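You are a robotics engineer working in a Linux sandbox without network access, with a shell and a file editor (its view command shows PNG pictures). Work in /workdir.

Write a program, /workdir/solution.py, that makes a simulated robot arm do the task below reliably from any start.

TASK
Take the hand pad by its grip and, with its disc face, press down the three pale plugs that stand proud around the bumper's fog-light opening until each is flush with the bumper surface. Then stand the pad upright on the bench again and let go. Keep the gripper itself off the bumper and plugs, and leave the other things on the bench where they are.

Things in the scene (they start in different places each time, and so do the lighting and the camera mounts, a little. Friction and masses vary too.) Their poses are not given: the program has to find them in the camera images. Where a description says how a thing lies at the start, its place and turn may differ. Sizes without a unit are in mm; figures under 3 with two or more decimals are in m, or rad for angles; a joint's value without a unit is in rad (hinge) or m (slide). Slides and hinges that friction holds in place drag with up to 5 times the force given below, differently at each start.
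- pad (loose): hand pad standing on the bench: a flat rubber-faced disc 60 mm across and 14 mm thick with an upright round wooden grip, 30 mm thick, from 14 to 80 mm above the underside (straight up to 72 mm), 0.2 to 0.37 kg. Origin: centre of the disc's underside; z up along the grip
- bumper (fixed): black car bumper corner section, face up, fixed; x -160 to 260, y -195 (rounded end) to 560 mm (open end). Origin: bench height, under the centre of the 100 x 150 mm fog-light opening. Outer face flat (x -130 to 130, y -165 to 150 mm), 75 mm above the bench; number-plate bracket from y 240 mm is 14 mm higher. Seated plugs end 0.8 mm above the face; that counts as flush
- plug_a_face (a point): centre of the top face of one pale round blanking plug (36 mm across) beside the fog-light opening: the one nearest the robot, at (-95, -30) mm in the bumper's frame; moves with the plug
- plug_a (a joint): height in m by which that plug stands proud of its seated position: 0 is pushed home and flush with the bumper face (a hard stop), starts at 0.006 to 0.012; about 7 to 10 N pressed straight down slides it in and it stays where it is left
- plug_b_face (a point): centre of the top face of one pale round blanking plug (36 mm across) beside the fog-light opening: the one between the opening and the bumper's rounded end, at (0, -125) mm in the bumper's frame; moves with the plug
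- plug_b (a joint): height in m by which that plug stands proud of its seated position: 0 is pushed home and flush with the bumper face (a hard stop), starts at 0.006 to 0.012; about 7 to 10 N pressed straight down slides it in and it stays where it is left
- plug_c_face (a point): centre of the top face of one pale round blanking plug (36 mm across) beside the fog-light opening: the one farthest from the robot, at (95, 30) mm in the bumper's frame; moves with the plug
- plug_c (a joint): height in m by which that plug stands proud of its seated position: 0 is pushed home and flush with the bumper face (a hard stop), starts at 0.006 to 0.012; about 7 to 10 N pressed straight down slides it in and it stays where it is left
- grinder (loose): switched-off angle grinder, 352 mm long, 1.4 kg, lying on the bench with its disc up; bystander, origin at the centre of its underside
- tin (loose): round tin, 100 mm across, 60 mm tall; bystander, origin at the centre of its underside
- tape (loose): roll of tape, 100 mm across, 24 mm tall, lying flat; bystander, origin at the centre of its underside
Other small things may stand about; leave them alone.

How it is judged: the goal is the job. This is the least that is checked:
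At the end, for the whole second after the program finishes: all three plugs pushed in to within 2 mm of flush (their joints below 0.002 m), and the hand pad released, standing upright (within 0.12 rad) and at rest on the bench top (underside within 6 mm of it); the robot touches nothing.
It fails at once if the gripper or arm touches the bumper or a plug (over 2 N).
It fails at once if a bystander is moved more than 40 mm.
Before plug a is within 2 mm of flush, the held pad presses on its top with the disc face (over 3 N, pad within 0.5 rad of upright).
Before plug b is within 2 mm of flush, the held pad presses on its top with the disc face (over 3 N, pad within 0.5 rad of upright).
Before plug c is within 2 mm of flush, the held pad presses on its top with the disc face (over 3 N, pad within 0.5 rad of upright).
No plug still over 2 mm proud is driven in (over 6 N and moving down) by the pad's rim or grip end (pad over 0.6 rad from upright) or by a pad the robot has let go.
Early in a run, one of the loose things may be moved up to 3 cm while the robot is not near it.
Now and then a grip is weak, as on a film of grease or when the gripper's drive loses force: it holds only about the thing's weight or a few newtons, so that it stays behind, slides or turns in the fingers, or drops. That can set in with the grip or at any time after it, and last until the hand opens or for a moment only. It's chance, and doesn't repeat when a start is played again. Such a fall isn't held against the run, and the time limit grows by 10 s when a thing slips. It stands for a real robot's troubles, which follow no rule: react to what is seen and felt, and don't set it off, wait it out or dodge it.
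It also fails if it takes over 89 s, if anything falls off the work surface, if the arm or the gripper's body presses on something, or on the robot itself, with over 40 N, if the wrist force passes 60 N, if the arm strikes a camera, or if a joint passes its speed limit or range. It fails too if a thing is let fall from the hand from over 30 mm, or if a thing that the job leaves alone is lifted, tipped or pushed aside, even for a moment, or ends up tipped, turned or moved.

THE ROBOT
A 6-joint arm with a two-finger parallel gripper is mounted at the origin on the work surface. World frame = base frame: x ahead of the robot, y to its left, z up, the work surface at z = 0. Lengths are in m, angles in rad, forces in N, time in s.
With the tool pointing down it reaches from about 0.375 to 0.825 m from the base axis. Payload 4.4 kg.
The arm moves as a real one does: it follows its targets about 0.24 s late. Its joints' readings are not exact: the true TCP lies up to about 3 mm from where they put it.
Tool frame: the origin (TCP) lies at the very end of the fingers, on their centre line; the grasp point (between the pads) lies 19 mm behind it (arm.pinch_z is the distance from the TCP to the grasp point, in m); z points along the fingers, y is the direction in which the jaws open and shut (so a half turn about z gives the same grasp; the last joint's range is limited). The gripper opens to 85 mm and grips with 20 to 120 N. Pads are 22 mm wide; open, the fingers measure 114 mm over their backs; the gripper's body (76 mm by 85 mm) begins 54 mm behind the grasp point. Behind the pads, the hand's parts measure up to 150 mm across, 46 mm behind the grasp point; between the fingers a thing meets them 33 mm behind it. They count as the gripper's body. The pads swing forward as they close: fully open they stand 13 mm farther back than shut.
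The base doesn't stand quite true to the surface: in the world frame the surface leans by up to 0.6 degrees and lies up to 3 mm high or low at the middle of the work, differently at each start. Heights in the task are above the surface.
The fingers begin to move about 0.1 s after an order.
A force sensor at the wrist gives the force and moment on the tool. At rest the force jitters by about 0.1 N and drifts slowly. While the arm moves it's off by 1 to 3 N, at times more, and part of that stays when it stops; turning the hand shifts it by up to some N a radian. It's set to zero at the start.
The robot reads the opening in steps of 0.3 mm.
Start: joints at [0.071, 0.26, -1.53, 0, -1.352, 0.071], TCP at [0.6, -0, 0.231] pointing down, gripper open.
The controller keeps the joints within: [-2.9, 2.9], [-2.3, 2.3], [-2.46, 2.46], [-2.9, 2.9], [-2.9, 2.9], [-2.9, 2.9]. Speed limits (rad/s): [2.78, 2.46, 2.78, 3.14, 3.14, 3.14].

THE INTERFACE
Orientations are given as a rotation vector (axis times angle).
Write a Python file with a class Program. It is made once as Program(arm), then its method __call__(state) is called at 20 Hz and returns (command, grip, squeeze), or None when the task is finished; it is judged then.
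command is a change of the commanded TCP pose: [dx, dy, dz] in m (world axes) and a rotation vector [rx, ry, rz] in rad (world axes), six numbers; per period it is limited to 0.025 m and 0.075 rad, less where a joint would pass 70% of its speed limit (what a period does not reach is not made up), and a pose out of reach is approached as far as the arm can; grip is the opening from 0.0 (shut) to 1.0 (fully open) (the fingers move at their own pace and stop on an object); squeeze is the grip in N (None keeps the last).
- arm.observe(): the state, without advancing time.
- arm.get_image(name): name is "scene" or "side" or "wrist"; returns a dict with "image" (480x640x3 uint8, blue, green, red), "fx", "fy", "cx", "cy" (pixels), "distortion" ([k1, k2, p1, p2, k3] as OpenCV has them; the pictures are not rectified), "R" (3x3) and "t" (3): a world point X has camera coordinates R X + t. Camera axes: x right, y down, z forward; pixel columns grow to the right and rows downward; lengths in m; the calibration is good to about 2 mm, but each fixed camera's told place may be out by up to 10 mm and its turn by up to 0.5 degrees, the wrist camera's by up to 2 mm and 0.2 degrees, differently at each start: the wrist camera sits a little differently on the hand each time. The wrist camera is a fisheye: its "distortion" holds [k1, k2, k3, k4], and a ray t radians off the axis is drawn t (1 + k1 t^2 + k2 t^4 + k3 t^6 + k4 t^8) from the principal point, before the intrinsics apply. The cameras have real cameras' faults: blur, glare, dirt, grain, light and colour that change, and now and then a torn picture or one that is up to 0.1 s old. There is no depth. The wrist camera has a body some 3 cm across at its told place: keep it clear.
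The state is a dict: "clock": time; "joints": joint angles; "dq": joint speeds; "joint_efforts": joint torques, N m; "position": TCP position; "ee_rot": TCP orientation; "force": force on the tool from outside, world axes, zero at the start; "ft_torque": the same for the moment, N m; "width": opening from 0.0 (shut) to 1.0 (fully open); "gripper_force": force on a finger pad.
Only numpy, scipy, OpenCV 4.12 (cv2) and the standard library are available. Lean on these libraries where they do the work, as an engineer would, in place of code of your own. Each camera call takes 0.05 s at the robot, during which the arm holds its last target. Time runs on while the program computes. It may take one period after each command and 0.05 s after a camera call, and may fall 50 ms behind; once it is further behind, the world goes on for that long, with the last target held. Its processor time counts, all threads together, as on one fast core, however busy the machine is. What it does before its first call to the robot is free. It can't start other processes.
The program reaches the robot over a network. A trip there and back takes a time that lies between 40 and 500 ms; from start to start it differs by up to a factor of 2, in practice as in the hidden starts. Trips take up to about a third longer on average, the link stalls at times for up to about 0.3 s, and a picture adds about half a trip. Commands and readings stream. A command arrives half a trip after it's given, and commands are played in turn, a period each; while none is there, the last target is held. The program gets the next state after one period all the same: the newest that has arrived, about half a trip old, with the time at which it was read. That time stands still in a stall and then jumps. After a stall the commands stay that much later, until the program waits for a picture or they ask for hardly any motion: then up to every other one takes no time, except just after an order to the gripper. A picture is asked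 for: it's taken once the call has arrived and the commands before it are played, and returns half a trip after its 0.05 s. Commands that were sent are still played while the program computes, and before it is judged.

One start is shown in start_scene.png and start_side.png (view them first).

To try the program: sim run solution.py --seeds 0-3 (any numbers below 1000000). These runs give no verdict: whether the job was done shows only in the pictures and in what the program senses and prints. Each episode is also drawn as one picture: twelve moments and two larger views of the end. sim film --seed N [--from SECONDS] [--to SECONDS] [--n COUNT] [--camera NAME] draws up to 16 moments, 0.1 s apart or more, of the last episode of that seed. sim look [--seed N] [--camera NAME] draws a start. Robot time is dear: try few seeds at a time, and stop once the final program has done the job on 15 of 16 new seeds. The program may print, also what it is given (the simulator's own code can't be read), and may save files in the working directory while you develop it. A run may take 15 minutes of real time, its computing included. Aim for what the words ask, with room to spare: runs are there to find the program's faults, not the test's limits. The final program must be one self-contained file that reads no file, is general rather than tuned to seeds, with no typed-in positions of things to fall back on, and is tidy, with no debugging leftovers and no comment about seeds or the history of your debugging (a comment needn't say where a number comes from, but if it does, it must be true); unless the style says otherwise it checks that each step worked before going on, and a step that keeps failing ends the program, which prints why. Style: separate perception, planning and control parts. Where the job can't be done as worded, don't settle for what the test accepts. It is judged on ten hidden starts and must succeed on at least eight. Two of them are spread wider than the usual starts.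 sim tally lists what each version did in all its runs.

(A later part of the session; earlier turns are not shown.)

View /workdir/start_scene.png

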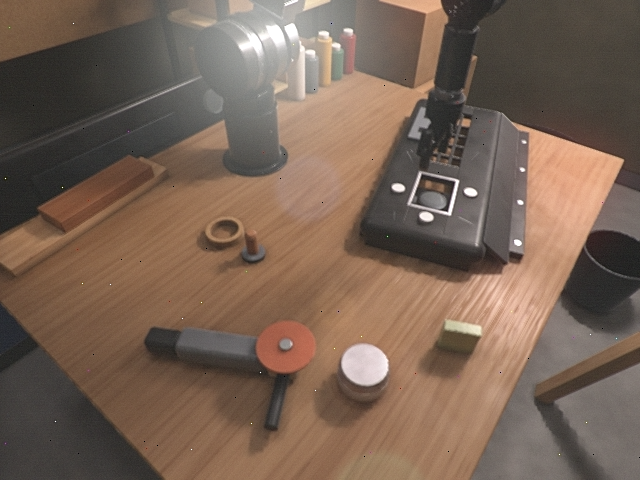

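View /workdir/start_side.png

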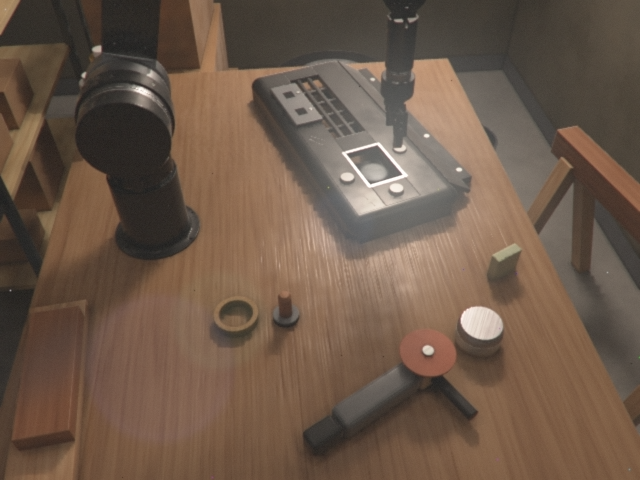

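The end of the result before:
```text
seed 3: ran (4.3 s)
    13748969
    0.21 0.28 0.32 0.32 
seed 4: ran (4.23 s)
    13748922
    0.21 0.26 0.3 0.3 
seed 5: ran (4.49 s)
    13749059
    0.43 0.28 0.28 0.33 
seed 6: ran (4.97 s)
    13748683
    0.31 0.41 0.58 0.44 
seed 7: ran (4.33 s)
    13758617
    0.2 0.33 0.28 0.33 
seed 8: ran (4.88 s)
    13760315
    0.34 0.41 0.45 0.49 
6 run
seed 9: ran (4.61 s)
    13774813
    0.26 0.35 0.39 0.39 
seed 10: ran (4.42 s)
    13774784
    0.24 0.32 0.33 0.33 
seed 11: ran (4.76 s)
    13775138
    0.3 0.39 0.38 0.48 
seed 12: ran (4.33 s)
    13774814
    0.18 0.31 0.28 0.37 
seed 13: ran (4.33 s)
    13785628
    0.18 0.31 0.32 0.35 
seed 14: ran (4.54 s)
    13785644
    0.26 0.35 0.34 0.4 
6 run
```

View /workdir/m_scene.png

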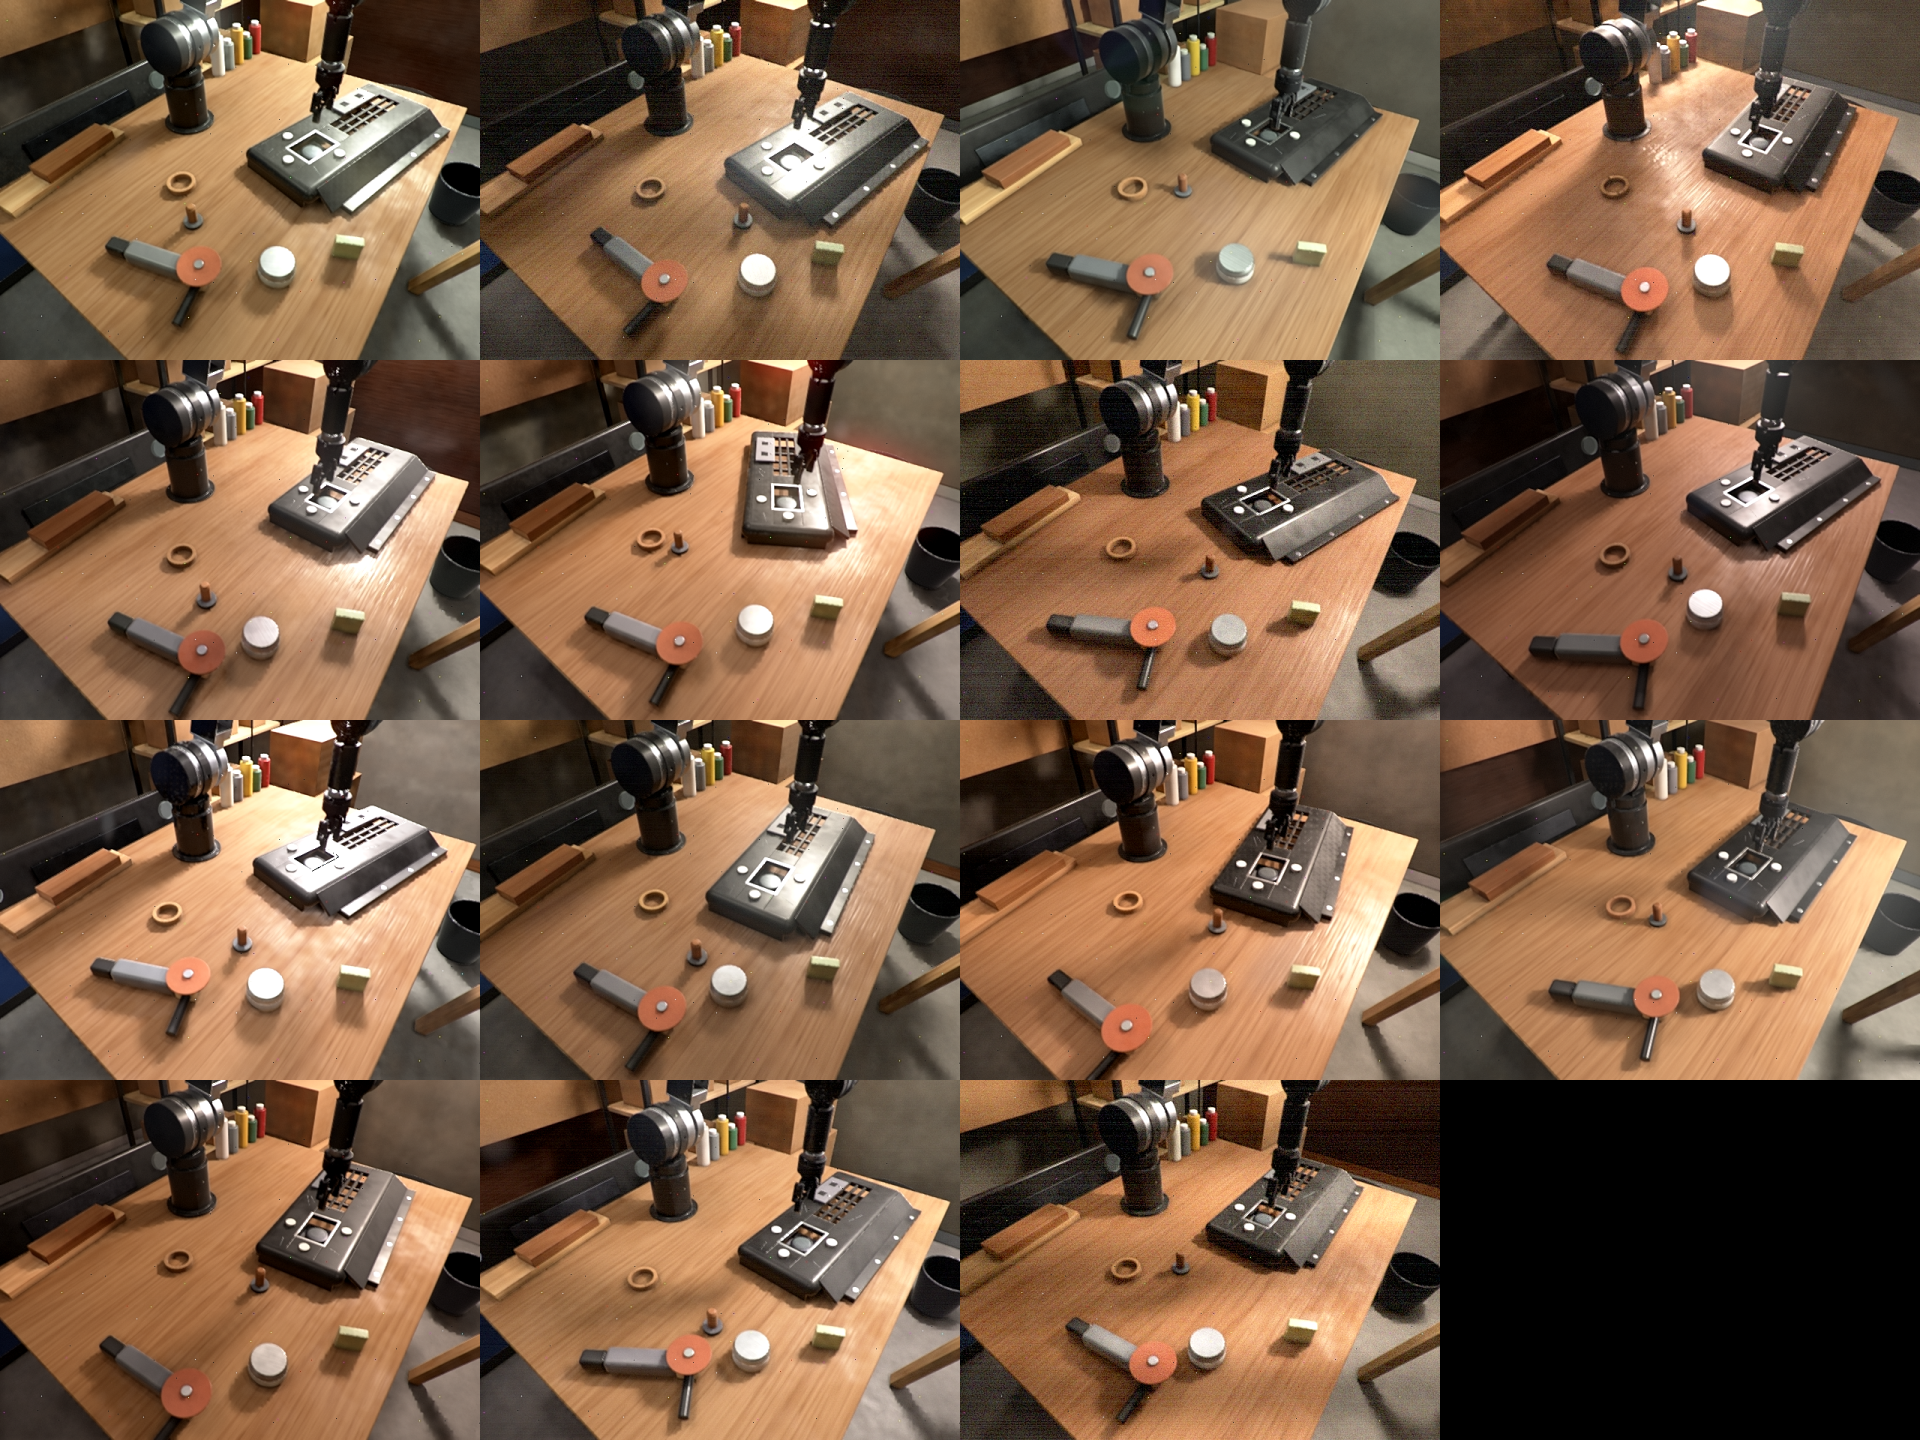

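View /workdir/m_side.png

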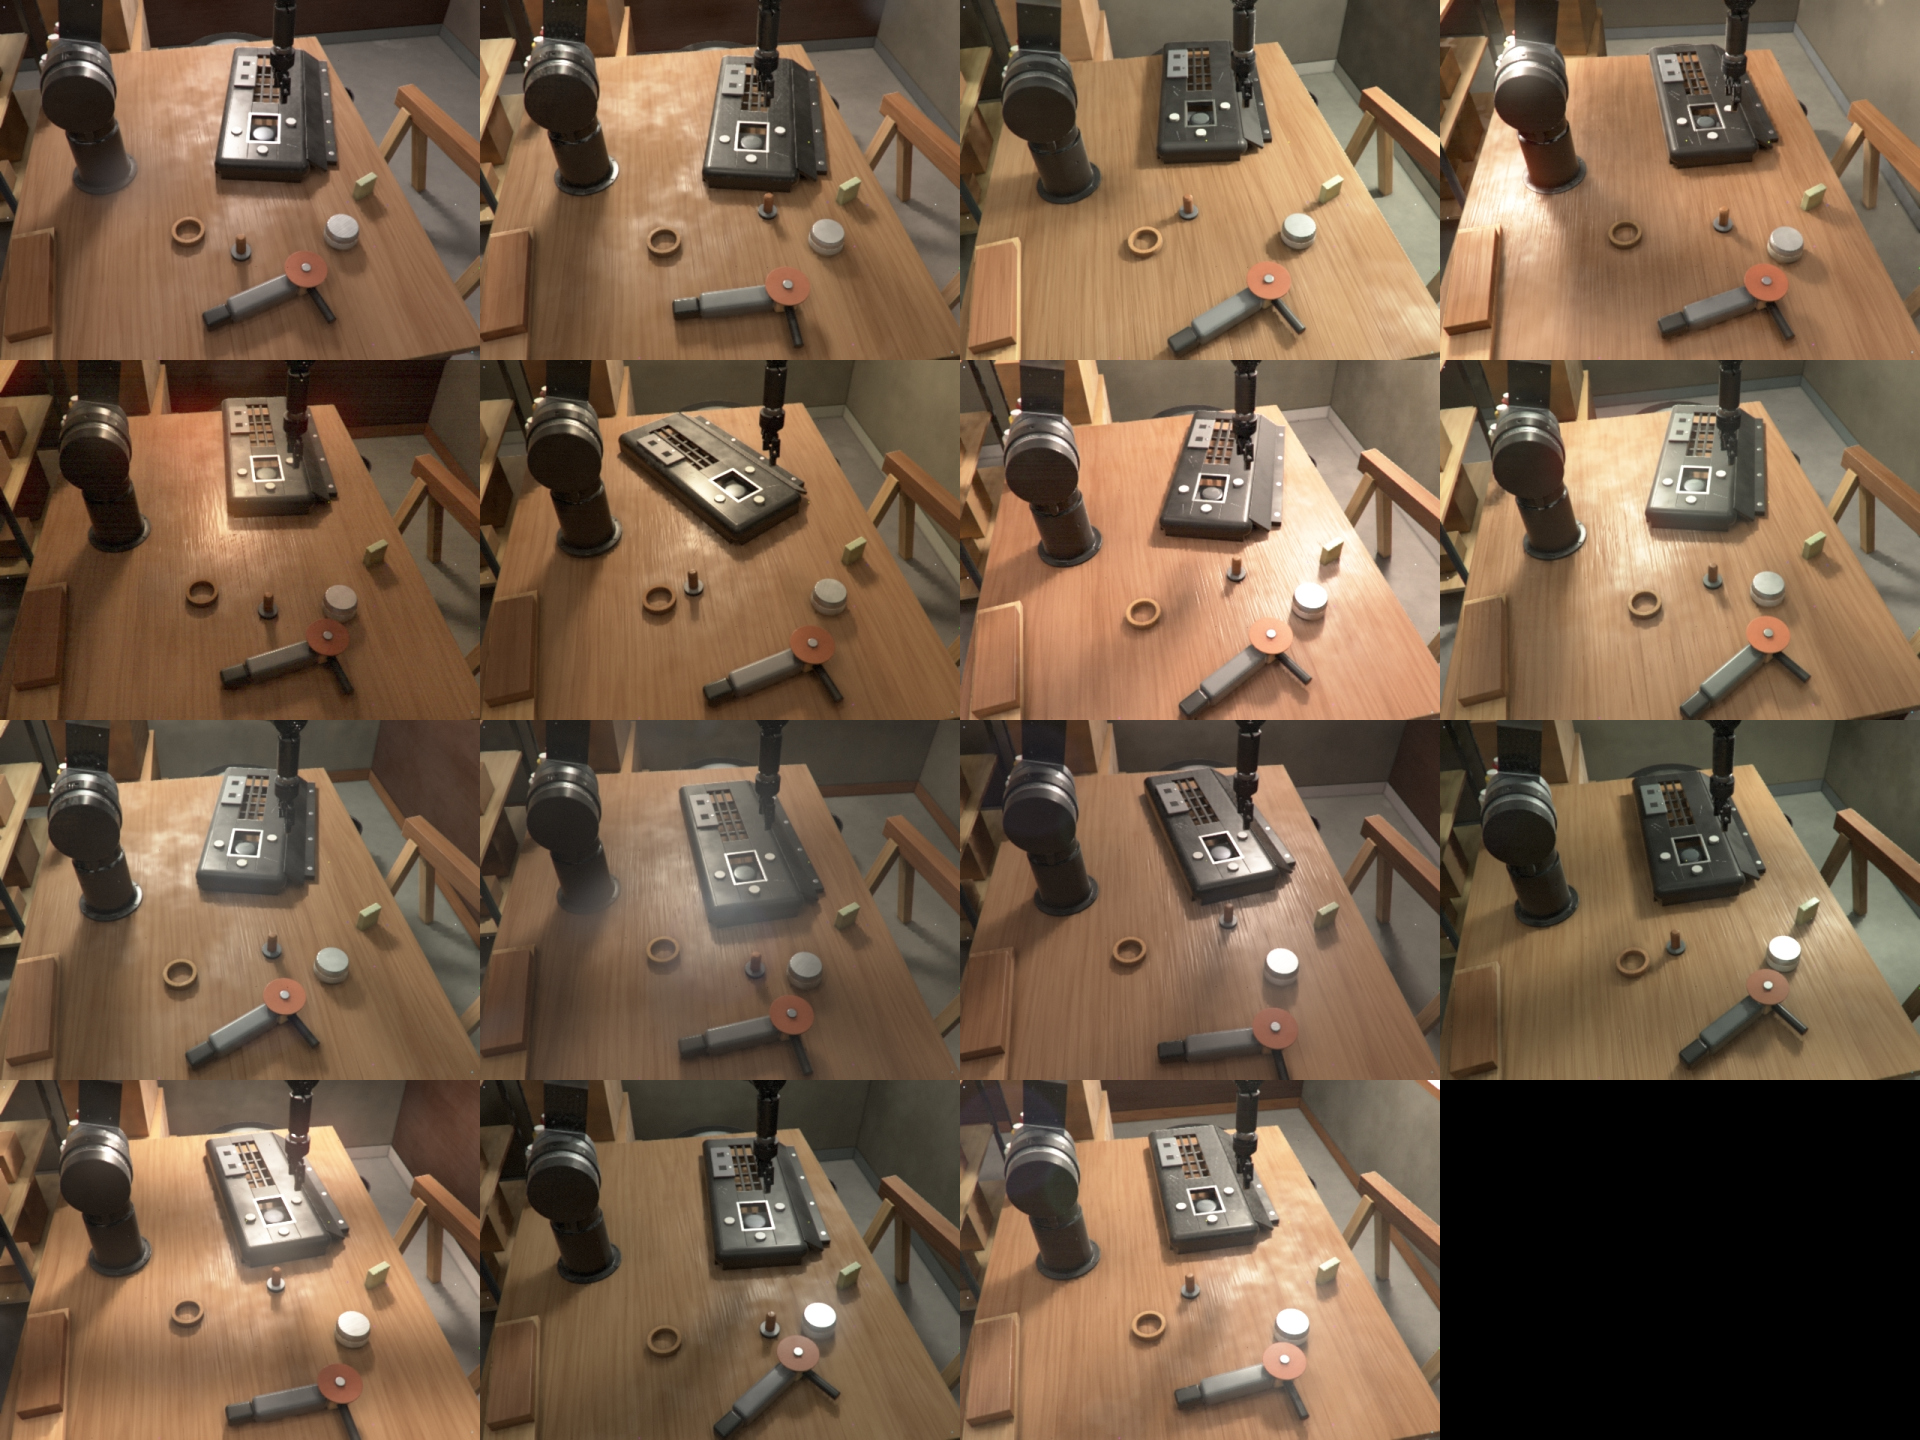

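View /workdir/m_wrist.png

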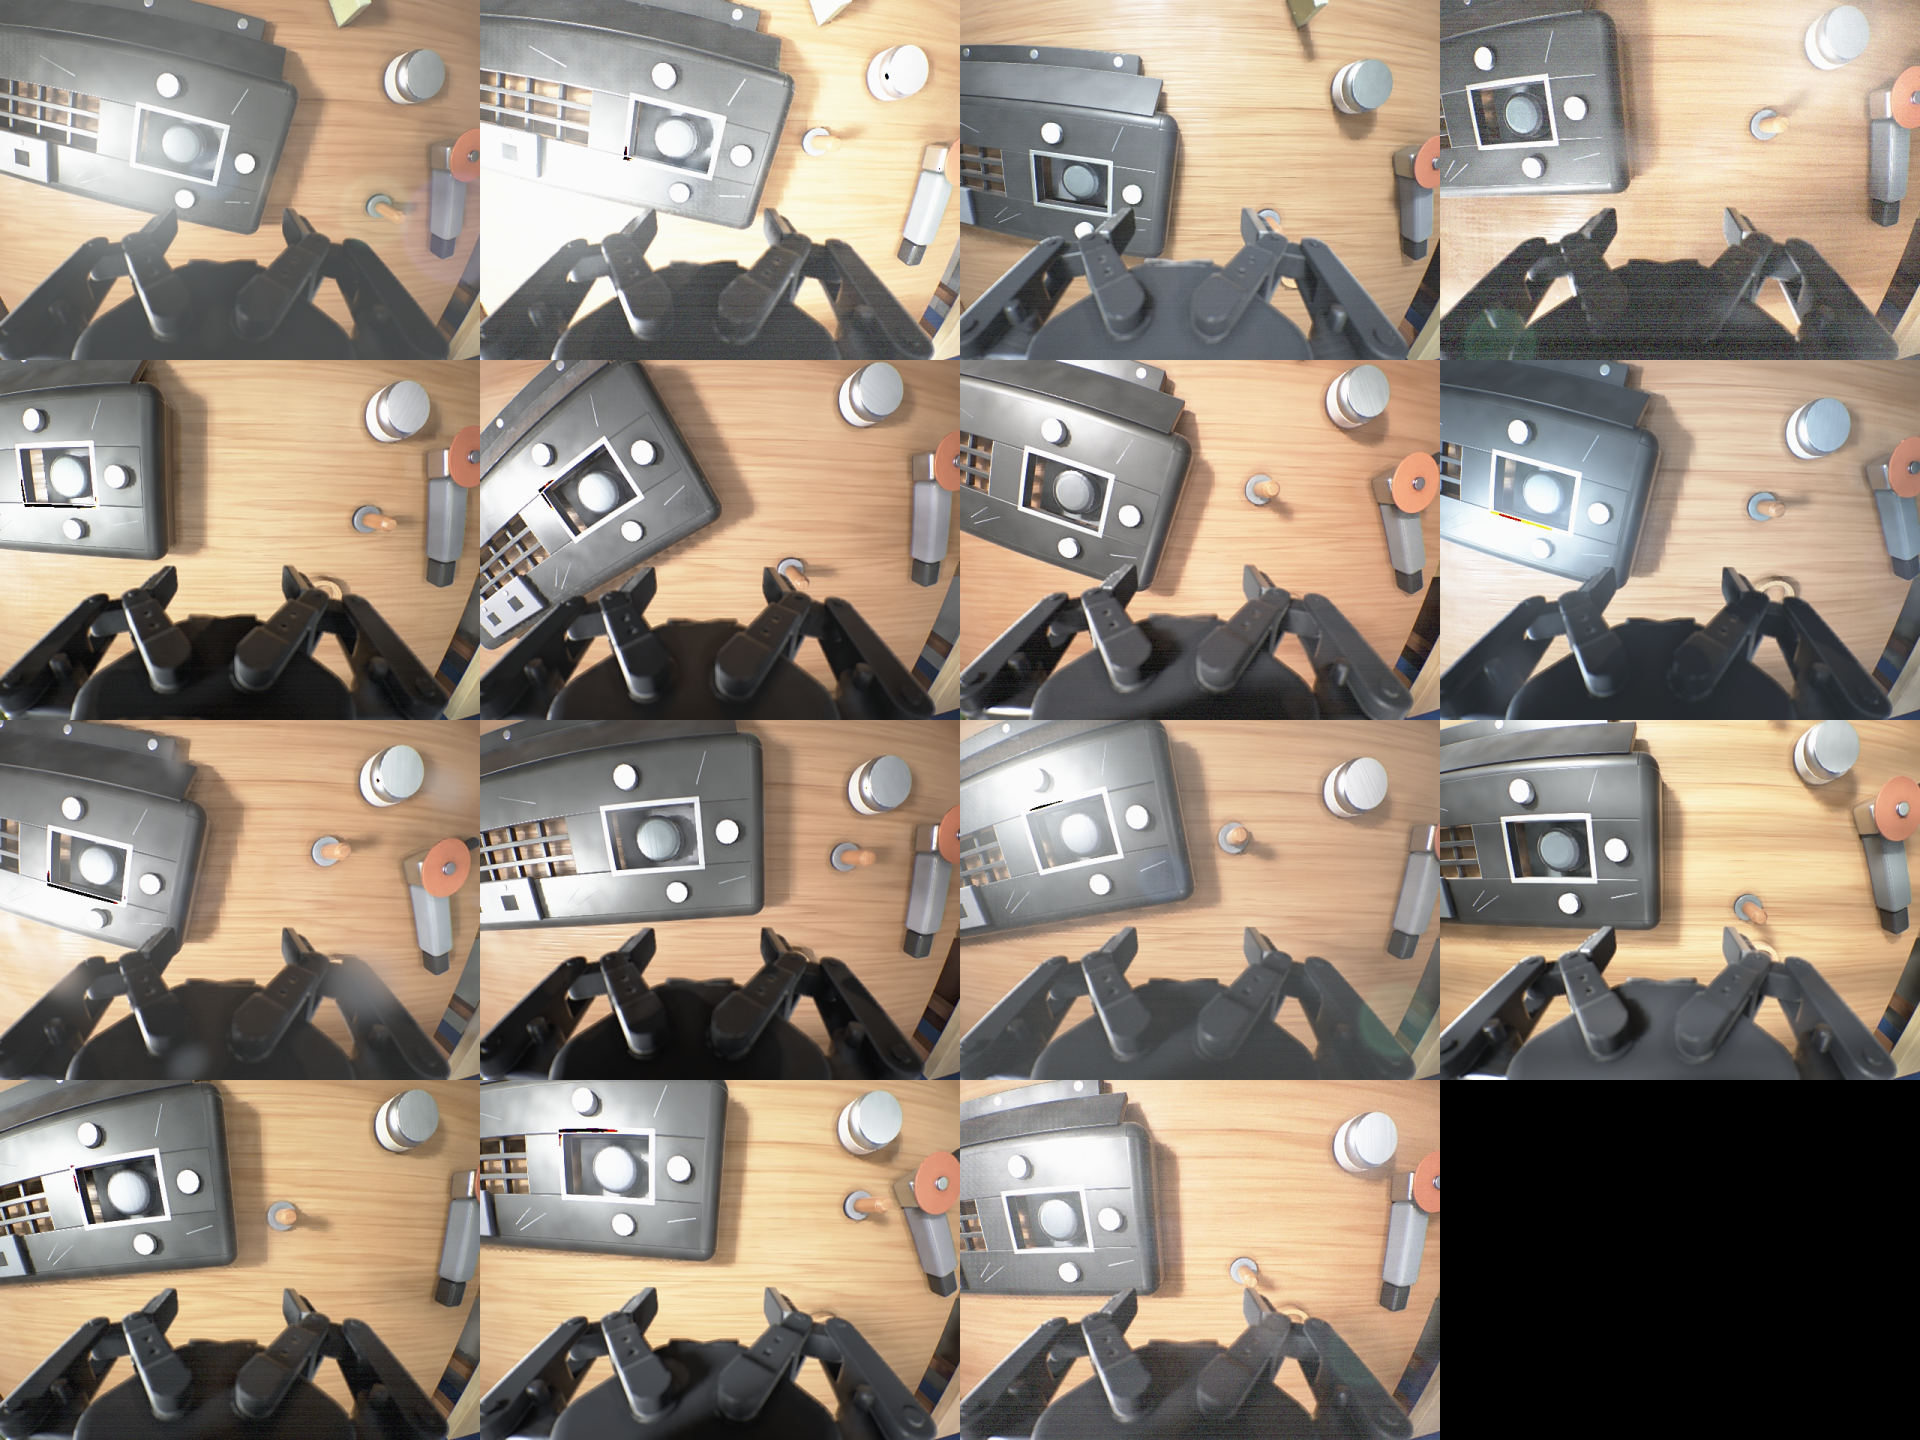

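```bash
cd /workdir; cat > z.py <<'E'
import pickle,glob,cv2,numpy as np
R=[pickle.load(open(f,'rb')) for f in sorted(glob.glob('data/probe_*.pkl'))]
def proj(c,X,fish):
    P=X@np.array(c['R']).T+c['t']; d=c['distortion']
    if fish:
        r=np.hypot(P[...,0],P[...,1]); t=np.arctan2(r,P[...,2]); s=t*(1+d[0]*t*t+d[1]*t**4)/r
        return np.stack([P[...,0]*s*c['fx']+c['cx'],P[...,1]*s*c['fy']+c['cy']],-1)
c=R[9][3][2]
xs=np.arange(0.35,0.75,0.0005); ys=np.arange(-0.25,0.2,0.0005)
X,Y=np.meshgrid(xs,ys); uv=proj(c,np.stack([X,Y,X*0+0.076],-1),True).astype('f4')
top=cv2.remap(c['image'],uv,None,cv2.INTER_CUBIC)
cr=lambda im,x,y,r=37:cv2.resize(im[y-r:y+r,x-r:x+r],(300,300),interpolation=cv2.INTER_CUBIC)
a=np.vstack([cr(R[0][4][2]['image'],400,225),cr(R[1][4][2]['image'],320,108),cr(R[2][4][2]['image'],283,235)])
b=np.vstack([cr(R[0][0][2]['image'],256,288),cr(R[1][0][2]['image'],350,288),cr(R[2][1][2]['image'],303,277)])
cv2.imwrite('m.png',np.hstack([top,a,b]))
E
python3 z.py
```

View /workdir/m.png

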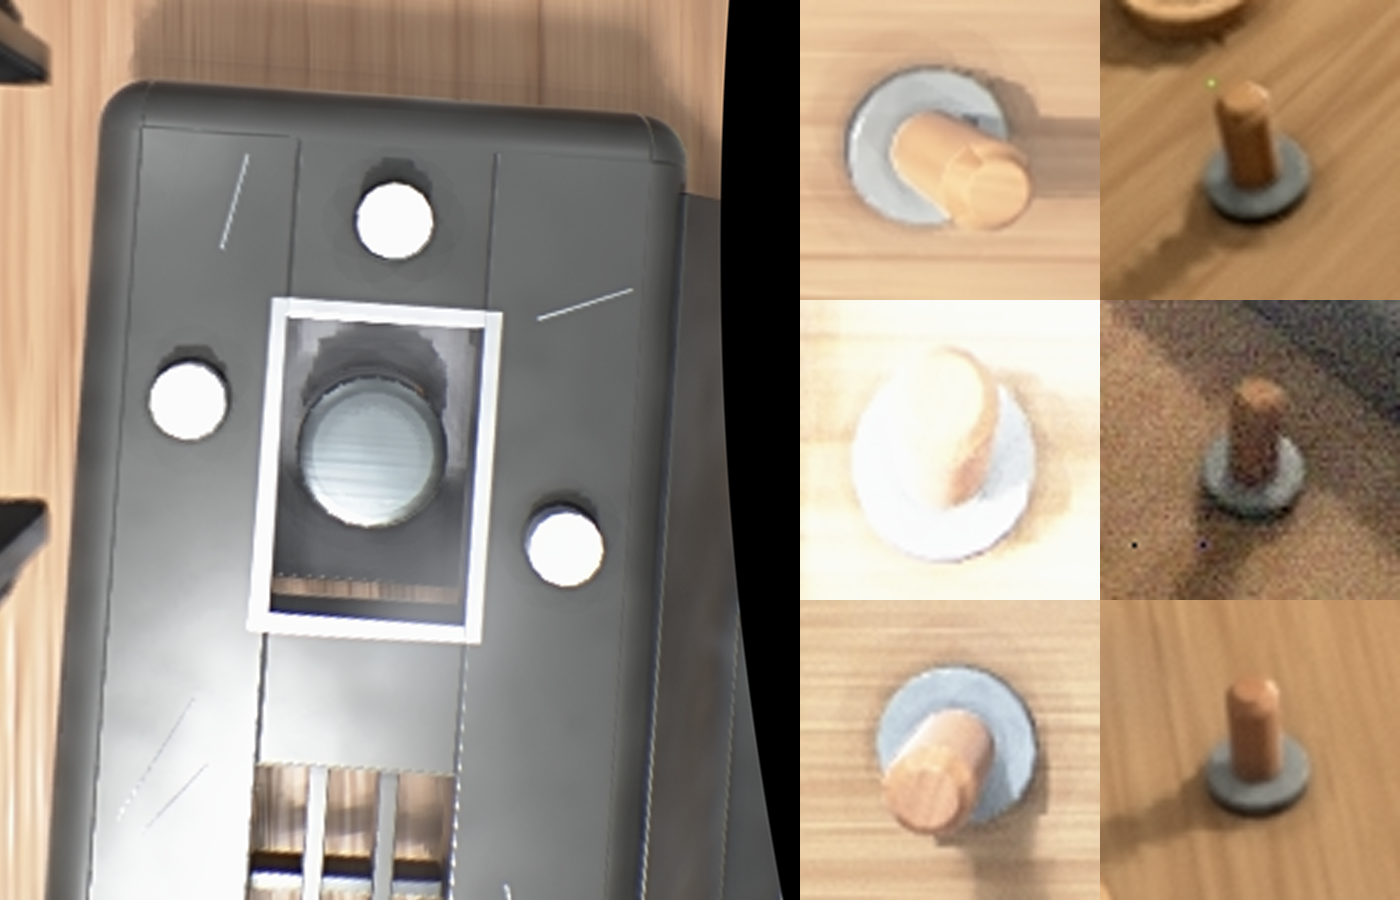

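```bash
cd /workdir; cat > p0.py <<'E'
"""Press the three plugs of a bumper flush with a hand pad, then stand the pad on the bench.

Parts: perception (pictures to poses), planning (poses to hand poses and routes),
control (motion, gripping, pressing) and the task sequence that ties them together.
"""
from collections import deque
from dataclasses import dataclass

import cv2
import numpy as np
from scipy import ndimage, optimize
from scipy.spatial.transform import Rotation

cv2.setNumThreads(1)

# The things' shapes, in m.
DISC_RADIUS, DISC_HEIGHT = 0.030, 0.014
GRIP_RADIUS, GRIP_STRAIGHT, PAD_HEIGHT = 0.015, 0.072, 0.080
FACE_HEIGHT = 0.075
SEATED_HEIGHT = FACE_HEIGHT + 0.0008
PLUG_RADIUS, PLUG_MAX_PROUD = 0.018, 0.012
PLUGS = {"a": (-0.095, -0.030), "b": (0.0, -0.125), "c": (0.095, 0.030)}
OPENING_HALF = np.array([0.050, 0.075])
BEZEL_WIDTH = 0.008
BUMPER_MIN, BUMPER_MAX = np.array([-0.160, -0.195]), np.array([0.260, 0.560])

UP = np.array([0.0, 0.0, 1.0])


class Failure(Exception):
    """A step that cannot be made to work."""


def unit(v):
    return v / np.maximum(np.linalg.norm(v, axis=-1, keepdims=True), 1e-9)


def circle(count):
    angle = (np.arange(count) + 0.5) * 2 * np.pi / count
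    return np.c_[np.cos(angle), np.sin(angle)]


def at_height(xy, z):
    xy = np.asarray(xy, float)
    return np.concatenate([xy, np.broadcast_to(z, xy.shape[:-1])[..., None]], axis=-1)


def grid(centre, half, step):
    """Points of a square grid, indexed [row (y), column (x)]."""
    offsets = np.arange(-half, half + step / 2, step)
    return np.stack(np.meshgrid(centre[0] + offsets, centre[1] + offsets), axis=-1)


def rotate(xy, yaw):
    c, s = np.cos(yaw), np.sin(yaw)
    return np.stack([c * xy[..., 0] - s * xy[..., 1], s * xy[..., 0] + c * xy[..., 1]], axis=-1)


E
cat > p1.py <<'E'
# --------------------------------------------------------------------------- perception

WORK_CENTRE, WORK_HALF = (0.52, 0.0), 0.62


class View:
    """One calibrated picture and the feature maps made from it."""

    def __init__(self, shot, fisheye):
        self.fisheye = fisheye
        self.rotation, self.shift = np.array(shot["R"]), np.array(shot["t"])
        self.centre = -self.rotation.T @ self.shift
        self.focal = np.array([shot["fx"], shot["fy"]])
        self.principal = np.array([shot["cx"], shot["cy"]])
        self.distortion = np.array(shot["distortion"])

        image = cv2.medianBlur(shot["image"], 3).astype(np.float32)
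        image = cv2.GaussianBlur(image, (0, 0), 0.8)
        blue, green, red = cv2.split(image)
        self.grey = (blue + green + red) / 3
        # Wood is warm, rubber, steel and plastic are not, whatever the brightness.
        self.warmth = (red - blue) / (red + blue + 30)
        # Edge direction as a doubled-angle vector, near unit length on a clear edge.
        layers = cv2.merge([np.log(self.grey + 30), 2.5 * self.warmth])
        gx = cv2.Sobel(layers, cv2.CV_32F, 1, 0, scale=1 / 8)
        gy = cv2.Sobel(layers, cv2.CV_32F, 0, 1, scale=1 / 8)
        xx, yy, xy = (cv2.GaussianBlur(m[..., 0] + m[..., 1], (0, 0), 0.8)
                      for m in (gx * gx, gy * gy, gx * gy))
        power = xx + yy + 3 * np.median((xx + yy)[::4, ::4]) + 2e-4
        self.edges = cv2.merge([(xx - yy) / power, 2 * xy / power])

    def project(self, points):
        """Pixels of world points. (OpenCV's projections are too slow for whole grids.)"""
        cam = points @ self.rotation.T + self.shift
        depth = np.maximum(cam[..., 2], 1e-3)
        x, y = cam[..., 0] / depth, cam[..., 1] / depth
        r2 = x * x + y * y
        if self.fisheye:
            r = np.sqrt(r2) + 1e-9
            angle = np.arctan(r)
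            scale = angle / r * np.polyval([*self.distortion[::-1], 1], angle * angle)
            u, v = x * scale, y * scale
        else:
            k1, k2, p1, p2, k3 = self.distortion
            r2 = np.minimum(r2, 1.5)
            scale = np.polyval([k3, k2, k1, 1], r2)
            u = x * scale + 2 * p1 * x * y + p2 * (r2 + 2 * x * x)
            v = y * scale + 2 * p2 * x * y + p1 * (r2 + 2 * y * y)
        return (np.stack([u, v], axis=-1) * self.focal + self.principal).astype(np.float32)

    def sample(self, layer, points):
        """Values of a feature map at world points of shape (rows, columns, 3)."""
        return lookup(layer, self.project(points))

    def edge_match(self, points, tangents):
        """How well the picture's edges follow the tangents at the points, from -1 to 1."""
        pixels = self.project(points)
        along = unit(self.project(points + 0.002 * tangents) - pixels)
        x, y = along[..., 0], along[..., 1]
        edges = lookup(self.edges, pixels)
        return edges[..., 0] * (y * y - x * x) - edges[..., 1] * 2 * x * y


def lookup(layer, pixels):
    chunks = np.array_split(pixels, len(pixels) // 30000 + 1)
    return np.concatenate([cv2.remap(layer, c, None, cv2.INTER_LINEAR) for c in chunks])


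def strongest_peaks(score, spacing, count):
    """Row and column indices of the highest local maxima."""
    rows, cols = np.nonzero(score == ndimage.maximum_filter(score, spacing))
    order = np.argsort(-score[rows, cols])[:count]
    return rows[order], cols[order]


def climb(score, starts, steps, rounds):
    """Pattern search from many starts at once; `score` takes an array of poses."""
    poses = np.array(starts, float)
    moves = np.vstack([np.zeros(len(steps)), np.diag(steps), -np.diag(steps)])
    moves = moves[np.r_[True, moves[1:].any(axis=1)]]
    scale, rows = np.ones(len(poses)), np.arange(len(poses))
    for _ in range(rounds):
        trials = poses[:, None] + moves * scale[:, None, None]
        values = score(trials.reshape(-1, len(steps))).reshape(len(poses), -1)
        best = values.argmax(axis=1)
        poses = trials[rows, best]
        scale[best == 0] /= 2
    return poses, values[rows, best]


@dataclass
class Bumper:
    xy: np.ndarray
    yaw: float
    score: float

    def to_world(self, local):
        return self.xy + rotate(np.asarray(local), self.yaw)

    def to_local(self, world):
        return rotate(np.asarray(world) - self.xy, -self.yaw)

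    def distance(self, world):
        """Distance to the bumper's footprint, 0 over it."""
        local = self.to_local(world)
        return np.linalg.norm(local - np.clip(local, BUMPER_MIN, BUMPER_MAX), axis=-1)


def bumper_outline():
    """Points on the edges of the pale plugs and bezel, with normals from pale to dark."""
    points, normals = [], []
    for centre in PLUGS.values():
        points.append(at_height(centre + PLUG_RADIUS * circle(20), FACE_HEIGHT + 0.008))
        normals.append(circle(20))
    along = np.linspace(-0.9, 0.9, 8)[:, None]
    for normal in np.array([(1, 0), (-1, 0), (0, 1), (0, -1)]):
        inner = (normal + along * normal[::-1]) * OPENING_HALF
        points += [at_height(inner, FACE_HEIGHT), at_height(inner + BEZEL_WIDTH * normal, FACE_HEIGHT)]
        normals += [np.tile(-normal, (8, 1)), np.tile(normal, (8, 1))]
    return np.vstack(points), np.vstack(normals)


def bumper_score(view, poses, reach):
    """Pale-to-dark contrast across the outline, for poses (x, y, yaw)."""
    points, normals = bumper_outline()

    def brightness(offset):
        xy = poses[:, None, :2] + rotate(points[:, :2] + offset * normals, poses[:, 2:])
        return view.sample(view.grey, at_height(xy, points[:, 2]))

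    pale, dark = brightness(-reach), brightness(reach)
    return np.tanh(4 * (pale - dark) / (pale + dark + 30)).mean(axis=1)


def find_bumper(view):
    """Fit the plugs and bezel; any two pale discs a plug spacing apart give a trial pose."""
    step = 0.003
    cells = grid(WORK_CENTRE, WORK_HALF, step)
    top = np.log(view.sample(view.grey, at_height(cells, FACE_HEIGHT + 0.008)) + 30)
    core = cv2.GaussianBlur(top, (0, 0), 2)
    smooth = cv2.GaussianBlur(top, (0, 0), 1)
    around = np.round(circle(12) * (PLUG_RADIUS + 0.007) / step).astype(int)
    contrast = np.sort([core - np.roll(smooth, shift, (0, 1)) for shift in around], axis=0)
    discs = cells[strongest_peaks(contrast[:6].mean(axis=0), 7, 40)]

    spans = discs[None] - discs[:, None]
    trials = []
    for first, second in ("ab", "bc", "ac"):
        span = np.subtract(PLUGS[second], PLUGS[first])
        for i, j in np.argwhere(abs(np.linalg.norm(spans, axis=-1) - np.linalg.norm(span)) < 0.012):
            yaw = np.arctan2(*spans[i, j, ::-1]) - np.arctan2(*span[::-1])
            middle = rotate(np.add(PLUGS[first], PLUGS[second]) / 2, yaw)
            trials.append([*((discs[i] + discs[j]) / 2 - middle), yaw])
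    if not trials:
        return Bumper(np.zeros(2), 0.0, 0.0)
    trials = np.array(trials)
    trials = trials[np.argsort(-bumper_score(view, trials, 0.004))[:8]]
    poses, scores = climb(lambda p: bumper_score(view, p, 0.004), trials, [0.003, 0.003, 0.03], 8)
    pose, _ = climb(lambda p: bumper_score(view, p, 0.0015), poses[[scores.argmax()]], [0.001, 0.001, 0.01], 10)
    return Bumper(pose[0, :2], pose[0, 2], scores.max())


@dataclass
class Pad:
    origin: np.ndarray
    axis: np.ndarray
    score: float

    @property
    def tilt(self):
        return np.arccos(np.clip(self.axis[2], -1, 1))


def pad_outline():
    """Points and tangents of the pad's edges, in a frame whose x axis faces the camera."""
    ring = circle(20)
    near, far = ring[ring[:, 0] > 0], ring[ring[:, 0] < 0]
    arcs = [(ring, DISC_RADIUS, DISC_HEIGHT), (near, DISC_RADIUS, 0.0),
            (near[1::2], GRIP_RADIUS, DISC_HEIGHT), (far, GRIP_RADIUS - 0.001, PAD_HEIGHT - 0.005)]
    points = [at_height(arc * radius, z) for arc, radius, z in arcs]
    tangents = [at_height(rotate(arc, np.pi / 2), 0.0) for arc, _, _ in arcs]
    heights = np.linspace(DISC_HEIGHT + 0.004, GRIP_STRAIGHT - 0.002, 7)
    for side in (-GRIP_RADIUS, GRIP_RADIUS):
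        points.append(at_height(np.tile((0.0, side), (7, 1)), heights))
        tangents.append(np.tile(UP, (7, 1)))
    return np.vstack(points), np.vstack(tangents)


class PadSight:
    """Trial poses of the pad (origins and axes) as one camera would see them."""

    OUTLINE, TANGENTS = pad_outline()
    ON_DISC = at_height(circle(8) * (DISC_RADIUS + GRIP_RADIUS) / 2, DISC_HEIGHT)
    ON_GRIP = at_height([(0.012, -0.006), (0.012, 0.006)] * 2, [0.028, 0.040, 0.052, 0.066])
    BESIDE_DISC = at_height(circle(8) * (DISC_RADIUS + 0.014), DISC_HEIGHT / 2)

    def __init__(self, view, origins, axes):
        self.view, self.origins = view, origins
        to_camera = view.centre - origins
        across = unit(np.cross(axes, to_camera))
        self.frames = np.stack([np.cross(across, axes), across, axes], axis=1)
        self.camera = np.einsum("nij,nj->ni", self.frames, to_camera)

    def world(self, points):
        return self.origins[:, None] + points @ self.frames

    def mean_unhidden(self, values, points):
        """Mean over the points that the pad's own grip does not hide."""
        ray = self.camera[:, None] - points
        top = (PAD_HEIGHT - 0.003 - points[:, 2]) / np.maximum(ray[..., 2], 1e-3)
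        flat = ray[..., :2]
        nearest = np.clip(-(flat * points[:, :2]).sum(-1) / (flat * flat).sum(-1), 0, top)
        seen = np.linalg.norm(points[:, :2] + nearest[..., None] * flat, axis=-1) > GRIP_RADIUS - 0.002
        return (values * seen).sum(axis=1) / np.maximum(seen.sum(axis=1), 1)

    def warmth(self, points):
        return self.view.sample(self.view.warmth, self.world(points))

    def colour(self, on_wood):
        """The grip is warmer than the disc, and so is the bench round it."""
        disc = self.warmth(self.ON_DISC)
        grip = self.warmth(self.ON_GRIP)
        middle = (grip.mean(axis=1) + self.mean_unhidden(disc, self.ON_DISC))[:, None] / 2
        score = (np.tanh((grip - middle) / 0.04).mean(axis=1)
                 + self.mean_unhidden(np.tanh((middle - disc) / 0.04), self.ON_DISC)) / 2
        beside = np.tanh((self.warmth(self.BESIDE_DISC) - middle) / 0.04).mean(axis=1)
        return (2 * score + np.where(on_wood, beside, -beside)) / 3

    def score(self, on_wood):
        match = self.view.edge_match(self.world(self.OUTLINE), self.TANGENTS @ self.frames)
        return 0.6 * self.mean_unhidden(match, self.OUTLINE) + 0.4 * self.colour(on_wood)


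def standing_pads(view, centre, half, height, count=6):
    """The best fits of a pad standing upright at `height`, best first."""
    on_wood = height < FACE_HEIGHT / 2

    def sight(xy):
        return PadSight(view, at_height(xy, height), np.tile(UP, (len(xy), 1)))

    cells = grid(centre, half, 0.007 if half > 0.2 else 0.004)
    colour = sight(cells.reshape(-1, 2)).colour(on_wood).reshape(cells.shape[:2])
    starts = cells[strongest_peaks(colour, 3, 5 * count)]
    places, scores = climb(lambda xy: sight(xy).score(on_wood), starts, [0.003, 0.003], 10)
    return [Pad(at_height(places[i], height), UP, scores[i]) for i in np.argsort(-scores)[:count]]


E
cat p0.py p1.py > per.py
cat > t1.py <<'E'
import pickle,glob,time
from per import *
np.set_printoptions(precision=3,suppress=True,linewidth=200)
R=[pickle.load(open(f,'rb')) for f in sorted(glob.glob('data/probe_*.pkl'))]
for k,r in enumerate(R):
    print('--',k)
    for lab,n,im,o in r[:5]:
        t=time.process_time(); v=View(im,n=='wrist'); t1=time.process_time(); b=find_bumper(v); t2=time.process_time()
        P=standing_pads(v,WORK_CENTRE,WORK_HALF,0.,12); t3=time.process_time()
        oth=[p for p in P if np.linalg.norm(p.origin-P[0].origin)>0.03]
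        print(f'{n:6}',b.xy,f'{b.yaw:.3f} {b.score:.2f} | ',P[0].origin[:2],f'{P[0].score:.2f} next {oth[0].score:.2f}  t {t1-t:.2f} {t2-t1:.2f} {t3-t2:.2f}')
E
OMP_NUM_THREADS=1 python3 t1.py
```

```text
-- 0
scene  [0.56  0.064] -0.231 0.59 |  [ 0.402 -0.409] 0.77 next 0.40  t 0.03 0.10 0.32
side   [0.574 0.069] -0.227 0.57 |  [ 0.414 -0.41 ] 0.78 next 0.35  t 0.02 0.09 0.30
wrist  [0.56  0.055] -0.247 0.80 |  [ 0.399 -0.408] 0.86 next 0.35  t 0.02 0.08 0.27
wrist  [0.56  0.055] -0.244 0.59 |  [ 0.413 -0.397] 0.86 next 0.42  t 0.02 0.06 0.34
wrist  [ 0.311 -0.42 ] -1.213 0.14 |  [ 0.415 -0.4  ] 0.88 next 0.31  t 0.02 0.09 0.31
-- 1
scene  [0.574 0.368] -3.387 0.28 |  [ 0.562 -0.261] 0.70 next 0.33  t 0.02 0.08 0.27
side   [0.572 0.028] -0.228 0.77 |  [ 0.564 -0.27 ] 0.78 next 0.34  t 0.02 0.08 0.30
wrist  [0.573 0.025] -0.233 0.53 |  [ 0.564 -0.268] 0.76 next 0.33  t 0.02 0.08 0.26
wrist  [0.573 0.025] -0.234 0.49 |  [ 0.564 -0.268] 0.75 next 0.41  t 0.01 0.08 0.30
wrist  [-0.001 -0.017] 1.723 0.19 |  [ 0.57  -0.286] 0.48 next 0.32  t 0.02 0.08 0.28
-- 2
scene  [0.494 0.191] -0.147 0.59 |  [ 0.386 -0.232] 0.80 next 0.35  t 0.02 0.08 0.28
side   [0.492 0.179] -0.158 0.66 |  [ 0.38  -0.238] 0.81 next 0.35  t 0.02 0.07 0.26
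wrist  [0.488 0.195] -0.152 0.59 |  [0.496 0.497] 0.30 next 0.29  t 0.02 0.08 0.29
wrist  [0.488 0.196] -0.155 0.83 |  [ 0.379 -0.226] 0.47 next 0.35  t 0.02 0.08 0.28
wrist  [0.361 0.131] 1.082 0.23 |  [ 0.4   -0.234] 0.86 next 0.35  t 0.02 0.08 0.29
-- 3
scene  [0.547 0.177] 0.037 0.55 |  [ 0.535 -0.303] 0.75 next 0.38  t 0.02 0.08 0.29
side   [0.559 0.182] 0.040 0.74 |  [ 0.542 -0.298] 0.82 next 0.31  t 0.02 0.08 0.27
wrist  [0.548 0.171] 0.030 0.39 |  [ 0.528 -0.304] 0.86 next 0.29  t 0.02 0.08 0.28
wrist  [0.55  0.172] 0.025 0.79 |  [ 0.529 -0.303] 0.78 next 0.33  t 0.02 0.09 0.29
-- 4
scene  [0.539 0.216] -0.069 0.37 |  [ 0.452 -0.407] 0.78 next 0.41  t 0.02 0.07 0.28
side   [0.542 0.209] -0.047 0.56 |  [ 0.456 -0.412] 0.71 next 0.44  t 0.02 0.08 0.27
wrist  [0.198 0.226] 2.399 0.24 |  [ 0.459 -0.406] 0.88 next 0.36  t 0.02 0.08 0.25
wrist  [0.549 0.206] -0.063 0.35 |  [ 0.459 -0.406] 0.88 next 0.38  t 0.01 0.07 0.26
-- 5
scene  [0.517 0.094] 0.537 0.51 |  [ 0.327 -0.297] 0.74 next 0.40  t 0.02 0.07 0.28
side   [0.52  0.089] 0.535 0.60 |  [ 0.324 -0.304] 0.68 next 0.38  t 0.02 0.07 0.26
wrist  [0.514 0.105] 0.517 0.76 |  [0.219 0.356] 0.43 next 0.38  t 0.01 0.08 0.28
wrist  [0.515 0.104] 0.522 0.70 |  [ 0.339 -0.293] 0.83 next 0.42  t 0.02 0.09 0.28
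-- 6
scene  [0.514 0.11 ] -0.324 0.76 |  [ 0.524 -0.262] 0.67 next 0.38  t 0.02 0.07 0.29
side   [0.513 0.127] -0.325 0.63 |  [ 0.518 -0.252] 0.65 next 0.37  t 0.02 0.09 0.28
wrist  [0.514 0.115] -0.334 0.70 |  [ 0.521 -0.25 ] 0.85 next 0.31  t 0.02 0.08 0.28
wrist  [0.515 0.114] -0.335 0.79 |  [ 0.519 -0.251] 0.87 next 0.37  t 0.02 0.08 0.25
-- 7
scene  [0.512 0.143] -0.285 0.48 |  [ 0.486 -0.302] 0.81 next 0.38  t 0.01 0.06 0.23
side   [0.51  0.144] -0.274 0.55 |  [ 0.484 -0.302] 0.82 next 0.37  t 0.02 0.06 0.22
wrist  [0.512 0.134] -0.285 0.49 |  [ 0.485 -0.303] 0.89 next 0.36  t 0.01 0.06 0.31
wrist  [0.516 0.137] -0.282 0.43 |  [ 0.485 -0.302] 0.88 next 0.32  t 0.04 0.11 0.31
-- 8
scene  [0.519 0.42 ] -0.147 0.31 |  [ 0.522 -0.327] 0.73 next 0.40  t 0.02 0.08 0.35
side   [0.492 0.135] -0.263 0.61 |  [ 0.505 -0.331] 0.78 next 0.28  t 0.03 0.13 0.46
wrist  [0.462 0.134] 1.256 0.27 |  [ 0.502 -0.31 ] 0.87 next 0.30  t 0.02 0.08 0.30
wrist  [0.493 0.153] -0.264 0.40 |  [ 0.517 -0.308] 0.88 next 0.32  t 0.02 0.09 0.29
-- 9
scene  [ 0.545 -0.005] 0.065 0.52 |  [ 0.515 -0.392] 0.79 next 0.36  t 0.02 0.08 0.30
side   [0.539 0.006] 0.075 0.66 |  [ 0.509 -0.386] 0.67 next 0.27  t 0.02 0.08 0.34
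wrist  [ 0.537 -0.014] 0.065 0.80 |  [ 0.507 -0.393] 0.89 next 0.44  t 0.02 0.10 0.30
wrist  [ 0.538 -0.015] 0.068 0.85 |  [ 0.506 -0.393] 0.88 next 0.44  t 0.02 0.08 0.34
-- 10
scene  [0.543 0.107] 0.176 0.77 |  [ 0.52  -0.197] 0.76 next 0.40  t 0.02 0.08 0.36
side   [0.537 0.104] 0.187 0.62 |  [ 0.517 -0.199] 0.67 next 0.28  t 0.04 0.20 0.33
wrist  [0.548 0.097] 0.173 0.77 |  [ 0.523 -0.202] 0.89 next 0.33  t 0.02 0.09 0.33
wrist  [0.547 0.096] 0.178 0.47 |  [ 0.541 -0.195] 0.86 next 0.34  t 0.02 0.11 0.32
-- 11
scene  [0.531 0.092] -0.006 0.68 |  [ 0.408 -0.291] 0.80 next 0.35  t 0.03 0.10 0.29
side   [0.508 0.111] 0.003 0.76 |  [ 0.387 -0.279] 0.84 next 0.37  t 0.02 0.08 0.30
wrist  [0.519 0.104] -0.011 0.76 |  [0.402 0.453] 0.32 next 0.31  t 0.02 0.09 0.31
wrist  [0.52  0.105] -0.017 0.90 |  [ 0.395 -0.281] 0.87 next 0.42  t 0.02 0.09 0.31
-- 12
scene  [0.549 0.07 ] 0.100 0.79 |  [ 0.507 -0.225] 0.75 next 0.37  t 0.01 0.06 0.21
side   [ 1.174 -0.054] -2.492 0.16 |  [ 0.513 -0.211] 0.75 next 0.29  t 0.01 0.06 0.27
wrist  [0.551 0.082] 0.093 0.77 |  [ 0.508 -0.213] 0.83 next 0.43  t 0.02 0.10 0.33
wrist  [0.55 0.08] 0.093 0.73 |  [ 0.506 -0.214] 0.87 next 0.40  t 0.02 0.09 0.31
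-- 13
scene  [0.593 0.063] -0.072 0.76 |  [ 0.541 -0.397] 0.80 next 0.43  t 0.02 0.06 0.26
side   [0.586 0.068] -0.066 0.70 |  [ 0.534 -0.398] 0.78 next 0.37  t 0.02 0.08 0.29
wrist  [0.59  0.063] -0.078 0.76 |  [ 0.538 -0.392] 0.86 next 0.49  t 0.02 0.07 0.33
wrist  [0.591 0.062] -0.071 0.50 |  [ 0.531 -0.42 ] 0.85 next 0.39  t 0.02 0.09 0.34
-- 14
scene  [0.496 0.162] 0.022 0.64 |  [ 0.385 -0.223] 0.75 next 0.40  t 0.02 0.09 0.30
side   [0.496 0.14 ] 0.030 0.62 |  [ 0.387 -0.239] 0.78 next 0.32  t 0.02 0.09 0.34
wrist  [0.501 0.151] 0.016 0.64 |  [0.496 0.14 ] 0.34 next 0.28  t 0.03 0.10 0.33
wrist  [0.501 0.151] 0.015 0.58 |  [ 0.387 -0.226] 0.81 next 0.26  t 0.02 0.09 0.33
```

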